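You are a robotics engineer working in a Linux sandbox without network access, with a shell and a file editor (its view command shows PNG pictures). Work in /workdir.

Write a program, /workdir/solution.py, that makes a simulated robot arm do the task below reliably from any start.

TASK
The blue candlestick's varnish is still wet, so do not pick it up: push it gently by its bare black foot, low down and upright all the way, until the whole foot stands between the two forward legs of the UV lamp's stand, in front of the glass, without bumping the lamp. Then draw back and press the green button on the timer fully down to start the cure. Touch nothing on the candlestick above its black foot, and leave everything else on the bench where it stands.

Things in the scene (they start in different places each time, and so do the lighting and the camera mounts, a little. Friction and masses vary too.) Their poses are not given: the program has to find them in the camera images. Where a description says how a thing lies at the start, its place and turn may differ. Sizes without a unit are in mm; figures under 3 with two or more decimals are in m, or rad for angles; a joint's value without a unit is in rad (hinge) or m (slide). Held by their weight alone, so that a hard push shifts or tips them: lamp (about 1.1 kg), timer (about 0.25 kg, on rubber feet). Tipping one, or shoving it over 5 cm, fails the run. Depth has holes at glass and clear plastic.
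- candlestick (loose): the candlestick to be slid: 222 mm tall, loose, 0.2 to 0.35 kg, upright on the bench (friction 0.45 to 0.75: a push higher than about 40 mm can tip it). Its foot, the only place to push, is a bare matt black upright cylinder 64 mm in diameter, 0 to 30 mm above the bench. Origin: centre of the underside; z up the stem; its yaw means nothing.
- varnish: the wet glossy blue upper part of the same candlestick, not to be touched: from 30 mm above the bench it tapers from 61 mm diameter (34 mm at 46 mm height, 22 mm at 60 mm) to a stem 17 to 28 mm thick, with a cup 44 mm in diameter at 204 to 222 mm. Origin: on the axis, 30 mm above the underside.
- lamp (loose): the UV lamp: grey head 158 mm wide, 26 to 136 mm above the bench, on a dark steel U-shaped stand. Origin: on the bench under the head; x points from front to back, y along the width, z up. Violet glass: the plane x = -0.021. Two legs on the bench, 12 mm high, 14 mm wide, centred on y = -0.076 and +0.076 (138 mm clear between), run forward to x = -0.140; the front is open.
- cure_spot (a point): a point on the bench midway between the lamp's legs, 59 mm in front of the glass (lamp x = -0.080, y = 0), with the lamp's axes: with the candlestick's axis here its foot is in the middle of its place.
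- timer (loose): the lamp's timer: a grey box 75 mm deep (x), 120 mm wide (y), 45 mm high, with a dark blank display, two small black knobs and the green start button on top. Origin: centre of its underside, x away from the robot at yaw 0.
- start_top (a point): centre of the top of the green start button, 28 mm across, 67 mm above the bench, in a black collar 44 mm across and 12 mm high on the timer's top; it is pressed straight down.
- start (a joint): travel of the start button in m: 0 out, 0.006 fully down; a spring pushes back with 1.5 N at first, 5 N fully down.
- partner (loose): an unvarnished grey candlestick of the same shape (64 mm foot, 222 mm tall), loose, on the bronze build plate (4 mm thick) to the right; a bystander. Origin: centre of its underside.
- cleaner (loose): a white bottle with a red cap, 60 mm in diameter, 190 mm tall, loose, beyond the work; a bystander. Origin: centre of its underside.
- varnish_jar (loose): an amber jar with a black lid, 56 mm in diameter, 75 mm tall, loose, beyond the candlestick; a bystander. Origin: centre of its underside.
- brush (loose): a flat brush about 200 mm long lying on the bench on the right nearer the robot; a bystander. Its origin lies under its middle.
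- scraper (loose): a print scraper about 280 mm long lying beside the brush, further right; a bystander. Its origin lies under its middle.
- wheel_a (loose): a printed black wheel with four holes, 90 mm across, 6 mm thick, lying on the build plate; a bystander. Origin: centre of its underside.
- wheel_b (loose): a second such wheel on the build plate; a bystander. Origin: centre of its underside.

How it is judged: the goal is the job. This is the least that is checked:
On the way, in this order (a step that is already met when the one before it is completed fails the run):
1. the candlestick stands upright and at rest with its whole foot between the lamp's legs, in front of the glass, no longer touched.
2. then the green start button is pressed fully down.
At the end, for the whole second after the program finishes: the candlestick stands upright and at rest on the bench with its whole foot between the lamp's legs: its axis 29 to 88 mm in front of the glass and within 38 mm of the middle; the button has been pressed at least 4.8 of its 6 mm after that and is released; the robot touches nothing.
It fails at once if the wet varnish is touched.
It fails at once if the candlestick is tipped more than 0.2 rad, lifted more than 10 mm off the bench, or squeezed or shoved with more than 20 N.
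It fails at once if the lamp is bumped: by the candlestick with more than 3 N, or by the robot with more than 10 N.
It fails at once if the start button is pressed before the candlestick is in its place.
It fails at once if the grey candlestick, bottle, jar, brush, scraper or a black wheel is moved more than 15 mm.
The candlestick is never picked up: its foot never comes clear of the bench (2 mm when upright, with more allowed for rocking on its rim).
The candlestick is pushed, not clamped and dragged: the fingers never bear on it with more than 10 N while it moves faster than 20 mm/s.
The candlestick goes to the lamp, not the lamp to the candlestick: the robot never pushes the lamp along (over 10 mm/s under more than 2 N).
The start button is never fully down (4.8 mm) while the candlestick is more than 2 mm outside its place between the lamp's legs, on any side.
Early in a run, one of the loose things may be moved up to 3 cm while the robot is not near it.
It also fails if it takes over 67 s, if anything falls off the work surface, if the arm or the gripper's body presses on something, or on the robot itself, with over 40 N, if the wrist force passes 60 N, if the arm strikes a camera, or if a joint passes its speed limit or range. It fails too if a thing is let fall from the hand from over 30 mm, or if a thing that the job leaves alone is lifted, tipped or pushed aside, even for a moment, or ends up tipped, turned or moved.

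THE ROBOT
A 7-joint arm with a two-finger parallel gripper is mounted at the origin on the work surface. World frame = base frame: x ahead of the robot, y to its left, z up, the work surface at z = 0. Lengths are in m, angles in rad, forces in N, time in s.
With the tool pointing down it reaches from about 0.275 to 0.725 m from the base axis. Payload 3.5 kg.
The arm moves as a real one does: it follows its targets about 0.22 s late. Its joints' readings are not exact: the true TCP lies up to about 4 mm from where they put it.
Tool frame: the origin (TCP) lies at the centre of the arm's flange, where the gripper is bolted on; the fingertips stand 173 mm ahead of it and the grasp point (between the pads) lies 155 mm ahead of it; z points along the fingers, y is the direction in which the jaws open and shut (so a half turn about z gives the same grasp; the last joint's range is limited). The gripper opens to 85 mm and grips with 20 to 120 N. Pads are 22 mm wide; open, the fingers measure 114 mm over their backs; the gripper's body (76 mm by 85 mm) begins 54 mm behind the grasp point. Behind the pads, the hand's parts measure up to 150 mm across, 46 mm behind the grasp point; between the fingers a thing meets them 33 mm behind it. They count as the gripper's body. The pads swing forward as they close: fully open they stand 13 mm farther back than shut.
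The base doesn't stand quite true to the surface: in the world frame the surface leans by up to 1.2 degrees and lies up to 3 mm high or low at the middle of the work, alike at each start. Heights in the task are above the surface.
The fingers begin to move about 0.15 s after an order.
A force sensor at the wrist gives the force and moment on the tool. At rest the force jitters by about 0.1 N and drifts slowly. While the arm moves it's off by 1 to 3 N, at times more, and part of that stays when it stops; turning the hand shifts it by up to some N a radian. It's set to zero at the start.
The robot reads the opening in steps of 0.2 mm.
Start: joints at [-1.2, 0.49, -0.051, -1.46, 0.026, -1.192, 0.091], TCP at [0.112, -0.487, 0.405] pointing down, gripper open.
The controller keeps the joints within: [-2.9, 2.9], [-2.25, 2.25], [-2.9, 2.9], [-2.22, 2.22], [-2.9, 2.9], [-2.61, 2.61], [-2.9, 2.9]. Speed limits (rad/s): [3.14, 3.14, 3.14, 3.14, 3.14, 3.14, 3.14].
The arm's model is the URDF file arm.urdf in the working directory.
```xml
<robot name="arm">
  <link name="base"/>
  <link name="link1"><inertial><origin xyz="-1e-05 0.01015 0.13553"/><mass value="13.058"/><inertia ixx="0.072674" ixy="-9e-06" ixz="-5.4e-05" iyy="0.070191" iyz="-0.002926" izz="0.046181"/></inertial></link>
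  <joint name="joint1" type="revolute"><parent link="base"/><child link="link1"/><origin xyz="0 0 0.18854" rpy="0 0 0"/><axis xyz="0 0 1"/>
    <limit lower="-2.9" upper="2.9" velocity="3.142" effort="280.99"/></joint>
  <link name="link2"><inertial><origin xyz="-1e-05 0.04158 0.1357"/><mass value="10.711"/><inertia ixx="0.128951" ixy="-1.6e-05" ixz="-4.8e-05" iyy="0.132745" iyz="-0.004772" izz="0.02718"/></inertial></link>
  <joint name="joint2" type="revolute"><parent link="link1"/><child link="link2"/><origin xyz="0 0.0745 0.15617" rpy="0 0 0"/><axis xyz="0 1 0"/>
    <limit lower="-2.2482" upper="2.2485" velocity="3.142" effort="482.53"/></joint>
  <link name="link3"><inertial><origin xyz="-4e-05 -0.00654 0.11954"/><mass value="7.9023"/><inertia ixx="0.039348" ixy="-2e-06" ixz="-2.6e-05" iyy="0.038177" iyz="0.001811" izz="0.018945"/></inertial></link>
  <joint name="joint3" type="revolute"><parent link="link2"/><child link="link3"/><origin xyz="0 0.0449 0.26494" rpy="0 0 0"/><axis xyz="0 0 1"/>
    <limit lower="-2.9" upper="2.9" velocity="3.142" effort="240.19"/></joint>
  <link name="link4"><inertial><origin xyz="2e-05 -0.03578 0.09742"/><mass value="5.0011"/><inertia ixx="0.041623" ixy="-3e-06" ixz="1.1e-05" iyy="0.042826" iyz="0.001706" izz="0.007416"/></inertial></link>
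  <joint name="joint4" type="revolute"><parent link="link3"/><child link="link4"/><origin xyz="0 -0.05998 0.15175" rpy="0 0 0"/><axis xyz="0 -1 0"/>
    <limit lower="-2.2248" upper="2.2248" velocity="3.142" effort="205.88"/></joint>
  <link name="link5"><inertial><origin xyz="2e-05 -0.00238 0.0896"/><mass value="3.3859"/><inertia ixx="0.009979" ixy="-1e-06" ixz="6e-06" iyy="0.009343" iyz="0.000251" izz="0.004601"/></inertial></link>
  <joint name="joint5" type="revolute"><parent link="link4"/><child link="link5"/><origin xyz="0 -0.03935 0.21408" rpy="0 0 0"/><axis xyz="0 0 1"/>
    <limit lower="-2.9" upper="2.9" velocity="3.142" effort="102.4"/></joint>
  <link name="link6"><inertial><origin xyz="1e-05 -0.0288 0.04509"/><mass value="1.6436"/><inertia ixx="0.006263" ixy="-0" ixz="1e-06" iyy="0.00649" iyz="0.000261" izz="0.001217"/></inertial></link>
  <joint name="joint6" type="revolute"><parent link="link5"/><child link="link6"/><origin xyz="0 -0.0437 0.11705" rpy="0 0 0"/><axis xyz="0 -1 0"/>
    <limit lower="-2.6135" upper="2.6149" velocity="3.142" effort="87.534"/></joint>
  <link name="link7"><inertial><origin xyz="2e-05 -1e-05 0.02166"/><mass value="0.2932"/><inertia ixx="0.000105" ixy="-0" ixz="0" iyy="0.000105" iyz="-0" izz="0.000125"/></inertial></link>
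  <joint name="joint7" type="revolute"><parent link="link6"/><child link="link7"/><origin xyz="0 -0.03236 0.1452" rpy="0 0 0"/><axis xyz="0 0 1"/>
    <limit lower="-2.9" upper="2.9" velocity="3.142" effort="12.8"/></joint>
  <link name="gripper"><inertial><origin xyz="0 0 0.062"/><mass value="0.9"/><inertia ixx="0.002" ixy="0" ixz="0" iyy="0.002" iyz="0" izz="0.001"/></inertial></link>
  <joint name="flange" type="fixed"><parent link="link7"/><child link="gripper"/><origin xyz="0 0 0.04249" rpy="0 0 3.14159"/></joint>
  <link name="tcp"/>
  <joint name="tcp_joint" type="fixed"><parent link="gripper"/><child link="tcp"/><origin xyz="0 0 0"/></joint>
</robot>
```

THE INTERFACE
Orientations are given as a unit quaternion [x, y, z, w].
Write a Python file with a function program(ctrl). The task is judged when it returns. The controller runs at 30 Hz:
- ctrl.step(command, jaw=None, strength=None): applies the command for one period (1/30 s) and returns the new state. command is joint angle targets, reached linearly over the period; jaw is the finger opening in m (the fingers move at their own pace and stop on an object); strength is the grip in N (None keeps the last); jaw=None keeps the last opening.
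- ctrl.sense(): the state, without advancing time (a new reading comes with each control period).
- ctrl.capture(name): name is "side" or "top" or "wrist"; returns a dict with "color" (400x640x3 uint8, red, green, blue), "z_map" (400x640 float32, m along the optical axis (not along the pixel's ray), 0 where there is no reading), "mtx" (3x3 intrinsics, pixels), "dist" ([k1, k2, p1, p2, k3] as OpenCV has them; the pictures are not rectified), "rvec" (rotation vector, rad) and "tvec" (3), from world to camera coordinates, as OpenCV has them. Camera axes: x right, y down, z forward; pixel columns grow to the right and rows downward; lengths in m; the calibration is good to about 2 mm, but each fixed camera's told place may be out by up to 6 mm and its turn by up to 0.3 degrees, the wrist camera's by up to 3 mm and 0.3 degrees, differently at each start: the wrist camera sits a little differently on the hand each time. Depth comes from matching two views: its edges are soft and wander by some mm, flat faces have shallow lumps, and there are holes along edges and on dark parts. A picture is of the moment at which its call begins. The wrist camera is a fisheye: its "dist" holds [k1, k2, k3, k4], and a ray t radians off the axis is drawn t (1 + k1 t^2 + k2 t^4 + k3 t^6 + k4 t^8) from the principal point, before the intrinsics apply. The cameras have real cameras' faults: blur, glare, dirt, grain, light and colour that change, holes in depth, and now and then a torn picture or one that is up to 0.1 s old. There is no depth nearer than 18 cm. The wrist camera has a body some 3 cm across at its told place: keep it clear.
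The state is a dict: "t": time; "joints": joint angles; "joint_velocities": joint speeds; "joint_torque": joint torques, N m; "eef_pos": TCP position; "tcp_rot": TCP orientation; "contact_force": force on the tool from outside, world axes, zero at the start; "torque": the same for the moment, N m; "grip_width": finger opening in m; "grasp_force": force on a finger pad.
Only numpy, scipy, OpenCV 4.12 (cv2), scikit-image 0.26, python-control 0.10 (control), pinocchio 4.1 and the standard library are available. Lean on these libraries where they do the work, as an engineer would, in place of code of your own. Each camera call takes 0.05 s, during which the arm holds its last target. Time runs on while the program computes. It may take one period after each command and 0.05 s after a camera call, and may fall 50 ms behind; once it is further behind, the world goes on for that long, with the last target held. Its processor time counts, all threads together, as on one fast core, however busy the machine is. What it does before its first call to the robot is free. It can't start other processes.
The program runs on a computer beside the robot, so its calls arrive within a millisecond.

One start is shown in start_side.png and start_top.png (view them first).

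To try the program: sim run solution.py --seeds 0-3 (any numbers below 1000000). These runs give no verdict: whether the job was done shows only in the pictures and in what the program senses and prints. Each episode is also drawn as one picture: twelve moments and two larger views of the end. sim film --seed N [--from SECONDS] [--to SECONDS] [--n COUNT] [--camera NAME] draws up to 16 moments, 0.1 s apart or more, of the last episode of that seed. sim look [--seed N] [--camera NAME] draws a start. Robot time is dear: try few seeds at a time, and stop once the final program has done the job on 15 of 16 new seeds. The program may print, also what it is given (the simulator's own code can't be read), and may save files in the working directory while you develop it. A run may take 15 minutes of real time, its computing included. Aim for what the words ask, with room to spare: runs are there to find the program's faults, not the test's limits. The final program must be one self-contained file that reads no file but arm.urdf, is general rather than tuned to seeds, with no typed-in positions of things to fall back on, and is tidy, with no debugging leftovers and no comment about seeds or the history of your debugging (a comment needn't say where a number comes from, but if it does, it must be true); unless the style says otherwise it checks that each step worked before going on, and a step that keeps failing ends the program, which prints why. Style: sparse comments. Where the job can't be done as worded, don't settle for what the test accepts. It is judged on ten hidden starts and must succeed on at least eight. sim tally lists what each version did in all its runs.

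View /workdir/start_side.png

View /workdir/start_top.png

```bash
cd /workdir; ls -la; sim --help; nproc; python3 -c "import matplotlib; print(matplotlib.__version__)"
```

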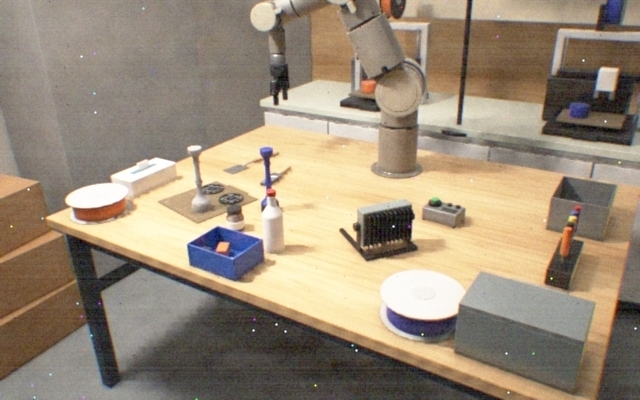

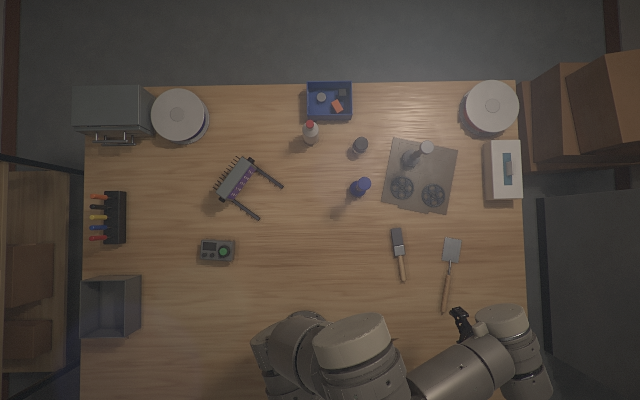

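```text
total 692
drwxr-xr-x  3 agent agent   4096 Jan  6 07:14 .
drwxr-xr-x 23 root  root    4096 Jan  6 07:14 ..
-rw-r--r--  1 agent agent   3501 Jan  1  1970 arm.urdf
drwxr-xr-x  2 agent agent   4096 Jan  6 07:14 pics
-rw-r--r--  1 agent agent 391187 Jan  1  1970 start_side.png
-rw-r--r--  1 agent agent 296948 Jan  1  1970 start_top.png
usage: sim [-h] {run,look,film,tally} ...

positional arguments:
  {run,look,film,tally}

options:
  -h, --help            show this help message and exit
4
3.11.2
```

```bash
cd /workdir; for c in run look film tally; do sim $c --help; done; ls pics; for s in 1 2 3 4 5 6; do sim look --seed $s --camera top; done; sim look --seed 1 --camera wrist
```

```text
usage: sim run [-h] [--seeds SEEDS] [--film] program

positional arguments:
  program

options:
  -h, --help     show this help message and exit
  --seeds SEEDS
  --film
usage: sim look [-h] [--seed SEED] [--camera CAMERA]

options:
  -h, --help       show this help message and exit
  --seed SEED
  --camera CAMERA
usage: sim film [-h] [--seed SEED] [--from START] [--to STOP] [--n N]
                [--camera CAMERA]

options:
  -h, --help       show this help message and exit
  --seed SEED
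  --from START
  --to STOP
  --n N
  --camera CAMERA
usage: sim tally [-h] [program]

positional arguments:
  program

options:
  -h, --help  show this help message and exit
picture: /workdir/pics/look_1.png
picture: /workdir/pics/look_2.png
picture: /workdir/pics/look_3.png
picture: /workdir/pics/look_4.png
picture: /workdir/pics/look_5.png
picture: /workdir/pics/look_6.png
picture: /workdir/pics/look_7.png
```

```bash
cd /workdir; python3 -c "
import cv2,numpy as np
im=[cv2.imread(f'pics/look_{i}.png') for i in range(1,8)]
print([i.shape for i in im])
cv2.imwrite('m.png',np.vstack([np.hstack(im[i:i+2]) for i in (0,2,4)]))"
```

View /workdir/m.png

View /workdir/pics/look_7.png

```text
[(400, 640, 3), (400, 640, 3), (400, 640, 3), (400, 640, 3), (400, 640, 3), (400, 640, 3), (400, 640, 3)]
```

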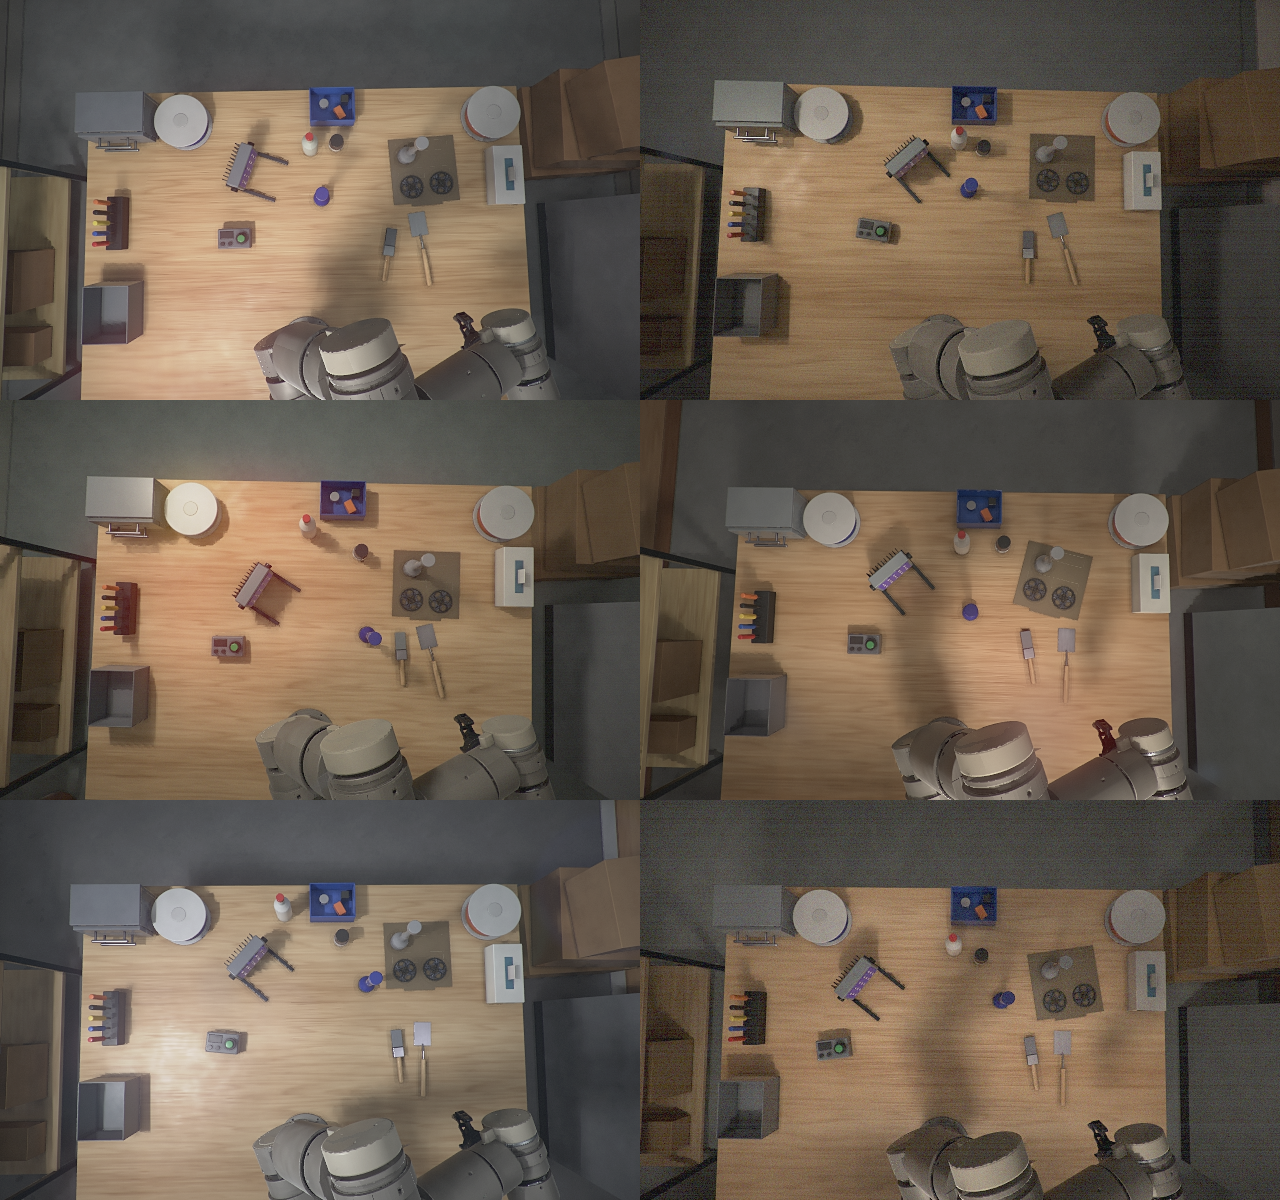

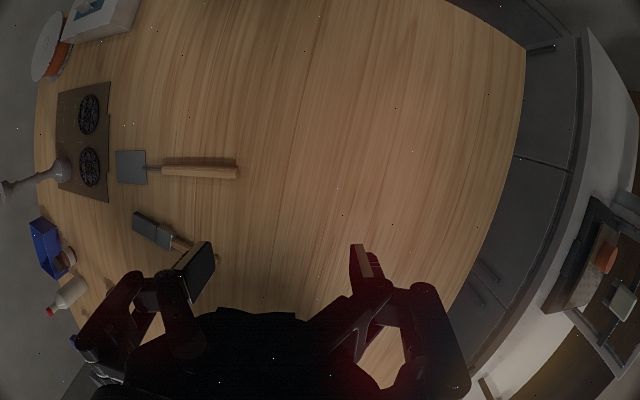

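```bash
cd /workdir; mkdir -p d; cat > grab.py <<'E'
import pickle, numpy as np, os, time
def program(ctrl):
    s=ctrl.sense()
    out={'s':s}
    for n in ('top','side','wrist'):
        out[n]=[ctrl.capture(n) for _ in range(3)]
    k=int(time.time()*1000)
    pickle.dump(out,open(f'd/start_{k}.pkl','wb'))
    print(k)
    for n in ('top','side','wrist'):
        c=out[n][0]; print(n,c['mtx'].round(1).tolist(),c['dist'],c['rvec'],c['tvec'])
    print(s)
E
sim run grab.py --seeds 2-5; ls d
```

```text
seed 2: ran (1.75 s)
  peaks (forces smoothed over 0.04 s; joint_speed as a share of its limit): {'wrist_N': 0.24, 'joint_speed': 0.0}
  printed:
    1799219783048
    top [[343.5, 0.0, 319.5], [0.0, 343.5, 199.5], [0.0, 0.0, 1.0]] [-0.  0.  0.  0.  0.] [ 2.21511802 -2.18179371  0.07733488] [-0.06972459  0.54437952  1.3021796 ]
    side [[537.6, 0.0, 319.5], [0.0, 537.6, 199.5], [0.0, 0.0, 1.0]] [0. 0. 0. 0. 0.] [ 1.03241704  2.05617939 -1.28426081] [ 0.38181229 -0.11773846  2.15982408]
    wrist [[248.0, 0.0, 318.4], [0.0, 248.1, 199.4], [0.0, 0.0, 1.0]] [-0.02317  0.00144 -0.00121 -0.00016] [-0.34776839  3.05122106  0.47471649] [-0.02198593  0.43310229  0.52262755]
    {'t': 0.0, 'joints': array([-1.19954741,  0.4976817 , -0.04895228, -1.46662488,  0.02670684,
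           -1.19227231,  0.09110283]), 'joint_velocities': array([ 9.32265600e-04,  5.39598189e-03,  2.70342576e-03, -3.37367491e-03,
            1.64015226e-03, -5.24222815e-04, -6.33993438e-05]), 'joint_torque': array([-1.71590135e-01, -6.39032893e+01, -7.23266069e+00,  2.28764625e+01,
           -1.96121704e+00, -9.31539646e-02, -1.88548373e-03]), 'eef_pos': array([ 0.1123758 , -0.48572101,  0.39862458]), 'tcp_rot': array([ 0.78259433, -0.62249021, -0.00564767, -0.00449017]), 'contact_force': array([0., 0., 0.]), 'torque': array([ 0.00053754,  0.00280439, -0.00152738]), 'grasp_force': 0.0, 'grip_width': 0.085306}
seed 3: ran (1.75 s)
  peaks (forces smoothed over 0.04 s; joint_speed as a share of its limit): {'wrist_N': 0.24, 'joint_speed': 0.0}
  printed:
    1799219782490
    top [[343.5, 0.0, 319.5], [0.0, 343.5, 199.5], [0.0, 0.0, 1.0]] [-0.  0.  0.  0.  0.] [ 2.22239764 -2.17178754  0.01170362] [-0.04836517  0.52051178  1.31889432]
    side [[537.6, 0.0, 319.5], [0.0, 537.6, 199.5], [0.0, 0.0, 1.0]] [0. 0. 0. 0. 0.] [ 1.02578794  2.02051174 -1.31466652] [ 0.35565017 -0.07189841  2.14139878]
    wrist [[248.0, 0.0, 318.4], [0.0, 248.1, 199.4], [0.0, 0.0, 1.0]] [-0.02317  0.00144 -0.00121 -0.00016] [-0.34776839  3.05122106  0.47471649] [-0.0219869   0.4331036   0.52262649]
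    {'t': 0.0, 'joints': array([-1.19955929,  0.49767949, -0.04896451, -1.46662627,  0.02673666,
           -1.19228859,  0.09110669]), 'joint_velocities': array([ 0.00053633,  0.00554568,  0.00209917, -0.00319707,  0.00127267,
           -0.00117447, -0.00016232]), 'joint_torque': array([-1.59102587e-01, -6.38980369e+01, -7.22623908e+00,  2.28652296e+01,
           -1.96153681e+00, -8.60148265e-02,  1.37931898e-02]), 'eef_pos': array([ 0.11236816, -0.48571637,  0.39862432]), 'tcp_rot': array([ 0.78258252, -0.62250495, -0.00564796, -0.00450355]), 'contact_force': array([0., 0., 0.]), 'torque': array([-0.00142054, -0.0019748 , -0.00301982]), 'grasp_force': 0.0, 'grip_width': 0.085306}
seed 4: ran (1.75 s)
  peaks (forces smoothed over 0.04 s; joint_speed as a share of its limit): {'wrist_N': 0.24, 'joint_speed': 0.0}
  printed:
    1799219782227
    top [[343.5, 0.0, 319.5], [0.0, 343.5, 199.5], [0.0, 0.0, 1.0]] [-0.  0.  0.  0.  0.] [ 2.18854836 -2.1643657   0.04391704] [-0.04833016  0.5438721   1.29885559]
    side [[537.6, 0.0, 319.5], [0.0, 537.6, 199.5], [0.0, 0.0, 1.0]] [0. 0. 0. 0. 0.] [ 1.05349962  2.0108079  -1.28599005] [ 0.34818003 -0.08269333  2.16888582]
    wrist [[248.0, 0.0, 318.4], [0.0, 248.1, 199.4], [0.0, 0.0, 1.0]] [-0.02317  0.00144 -0.00121 -0.00016] [-0.34776839  3.05122106  0.47471649] [-0.0219848   0.43310391  0.52262667]
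    {'t': 0.0, 'joints': array([-1.19956101,  0.49768179, -0.04895574, -1.46661644,  0.02672273,
           -1.19228943,  0.0910801 ]), 'joint_velocities': array([ 0.00024012,  0.00478895,  0.00190063, -0.0026418 ,  0.00156358,
           -0.00086489, -0.00016428]), 'joint_torque': array([-1.67176122e-01, -6.39132437e+01, -7.23073384e+00,  2.28787181e+01,
           -1.96713216e+00, -7.69614702e-02, -4.86511940e-03]), 'eef_pos': array([ 0.11237007, -0.48572067,  0.39862633]), 'tcp_rot': array([ 0.7825944 , -0.62249006, -0.00564761, -0.00449817]), 'contact_force': array([0., 0., 0.]), 'torque': array([ 0.00560906, -0.00402866,  0.00602349]), 'grasp_force': 0.0, 'grip_width': 0.085306}
seed 5: ran (1.75 s)
  peaks (forces smoothed over 0.04 s; joint_speed as a share of its limit): {'wrist_N': 0.24, 'joint_speed': 0.0}
  printed:
    1799219783223
    top [[343.5, 0.0, 319.5], [0.0, 343.5, 199.5], [0.0, 0.0, 1.0]] [-0.  0.  0.  0.  0.] [ 2.18291385 -2.2180485   0.05950138] [-0.05055638  0.53087476  1.29368253]
    side [[537.6, 0.0, 319.5], [0.0, 537.6, 199.5], [0.0, 0.0, 1.0]] [0. 0. 0. 0. 0.] [ 1.06995752  2.01685095 -1.31585396] [ 0.3516739  -0.08794213  2.14602101]
    wrist [[248.0, 0.0, 318.4], [0.0, 248.1, 199.4], [0.0, 0.0, 1.0]] [-0.02317  0.00144 -0.00121 -0.00016] [-0.34776839  3.05122106  0.47471649] [-0.02198697  0.43310229  0.52262736]
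    {'t': 0.0, 'joints': array([-1.19955837,  0.4976688 , -0.04895892, -1.46664496,  0.02672505,
           -1.19230483,  0.09107639]), 'joint_velocities': array([ 8.73857243e-05,  4.45341562e-03,  2.47951919e-03, -2.83251643e-03,
            1.60701043e-03, -1.66961616e-03, -6.04060782e-04]), 'joint_torque': array([-1.62045888e-01, -6.39162311e+01, -7.21946084e+00,  2.28595681e+01,
           -1.96935170e+00, -9.62086109e-02,  1.64381226e-02]), 'eef_pos': array([ 0.11236606, -0.48570828,  0.39862429]), 'tcp_rot': array([ 0.78259494, -0.62248921, -0.00566021, -0.00450708]), 'contact_force': array([0., 0., 0.]), 'torque': array([-0.00047403,  0.00126883,  0.00203395]), 'grasp_force': 0.0, 'grip_width': 0.085306}
4 run
start_1799219782227.pkl
start_1799219782490.pkl
start_1799219783048.pkl
start_1799219783223.pkl
```

```bash
cd /workdir; cd d; mv start_1799219783048.pkl s2.pkl; mv start_1799219782490.pkl s3.pkl; mv start_1799219782227.pkl s4.pkl; mv start_1799219783223.pkl s5.pkl; cd ..
cat > a1.py <<'E'
import pickle,numpy as np,cv2,pinocchio as pin
from scipy.spatial.transform import Rotation as Ro
import matplotlib; matplotlib.use('Agg'); import matplotlib.pyplot as plt
np.set_printoptions(precision=4,suppress=True)
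m=pin.buildModelFromUrdf('arm.urdf');dd=m.createData()
fig,ax=plt.subplots(4,3,figsize=(20,20))
for i,s in enumerate((2,3,4,5)):
    D=pickle.load(open(f'd/s{s}.pkl','rb'))
    st=D['s'];R=Ro.from_quat(st['tcp_rot']).as_matrix();p=st['eef_pos']
    pin.framesForwardKinematics(m,dd,st['joints']);print(dd.oMf[m.getFrameId('tcp')].translation-p, np.abs(dd.oMf[m.getFrameId('tcp')].rotation-R).max())
    c=D['wrist'][0];Rc=cv2.Rodrigues(c['rvec'])[0];pc=-Rc.T@c['tvec']
    if i==0: print(R);print('cam in tool',R.T@(pc-p));print(R.T@Rc.T)
    for n in ('side','top'):
        c=D[n][0];Rc=cv2.Rodrigues(c['rvec'])[0];pc=-Rc.T@c['tvec'];print(n,pc)
    v,u=np.mgrid[:400,:640];K=c['mtx']
    P=np.dstack([(u-K[0,2])/K[0,0],(v-K[1,2])/K[1,1],np.ones_like(u)])*c['z_map'][...,None]@Rc+pc
    z=np.where(c['z_map']>0,P[...,2],np.nan)
    ax[i,0].imshow(c['color'][110:300,190:470]);ax[i,1].imshow(z[110:300,190:470],vmin=-.02,vmax=.23,cmap='turbo');ax[i,2].imshow(z[110:300,190:470],vmin=-.02,vmax=.03,cmap='turbo')
plt.tight_layout();plt.savefig('m.png',dpi=80)
E
python3 a1.py
```

View /workdir/m.png

```text
[-0.  0. -0.] 4.197852951942638e-06
[[ 0.2249 -0.9744 -0.0032]
 [-0.9743 -0.225   0.0141]
 [-0.0144  0.     -0.9999]]
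cam in tool [0.0733 0.0225 0.0312]
[[-0.     -0.957  -0.29  ]
 [ 1.      0.0002 -0.0007]
 [ 0.0007 -0.29    0.957 ]]
side [1.8545 0.8514 0.8126]
top [ 0.4696 -0.045   1.332 ]
[-0.  0.  0.] 4.197889712814762e-06
side [1.8379 0.8574 0.7773]
top [ 0.4826 -0.0618  1.3327]
[0. 0. 0.] 4.19785274302642e-06
side [1.8738 0.8204 0.8049]
top [ 0.4592 -0.0751  1.3299]
[-0.  0.  0.] 4.197850787035495e-06
side [1.8411 0.8443 0.7964]
top [ 0.468  -0.05    1.3178]
```

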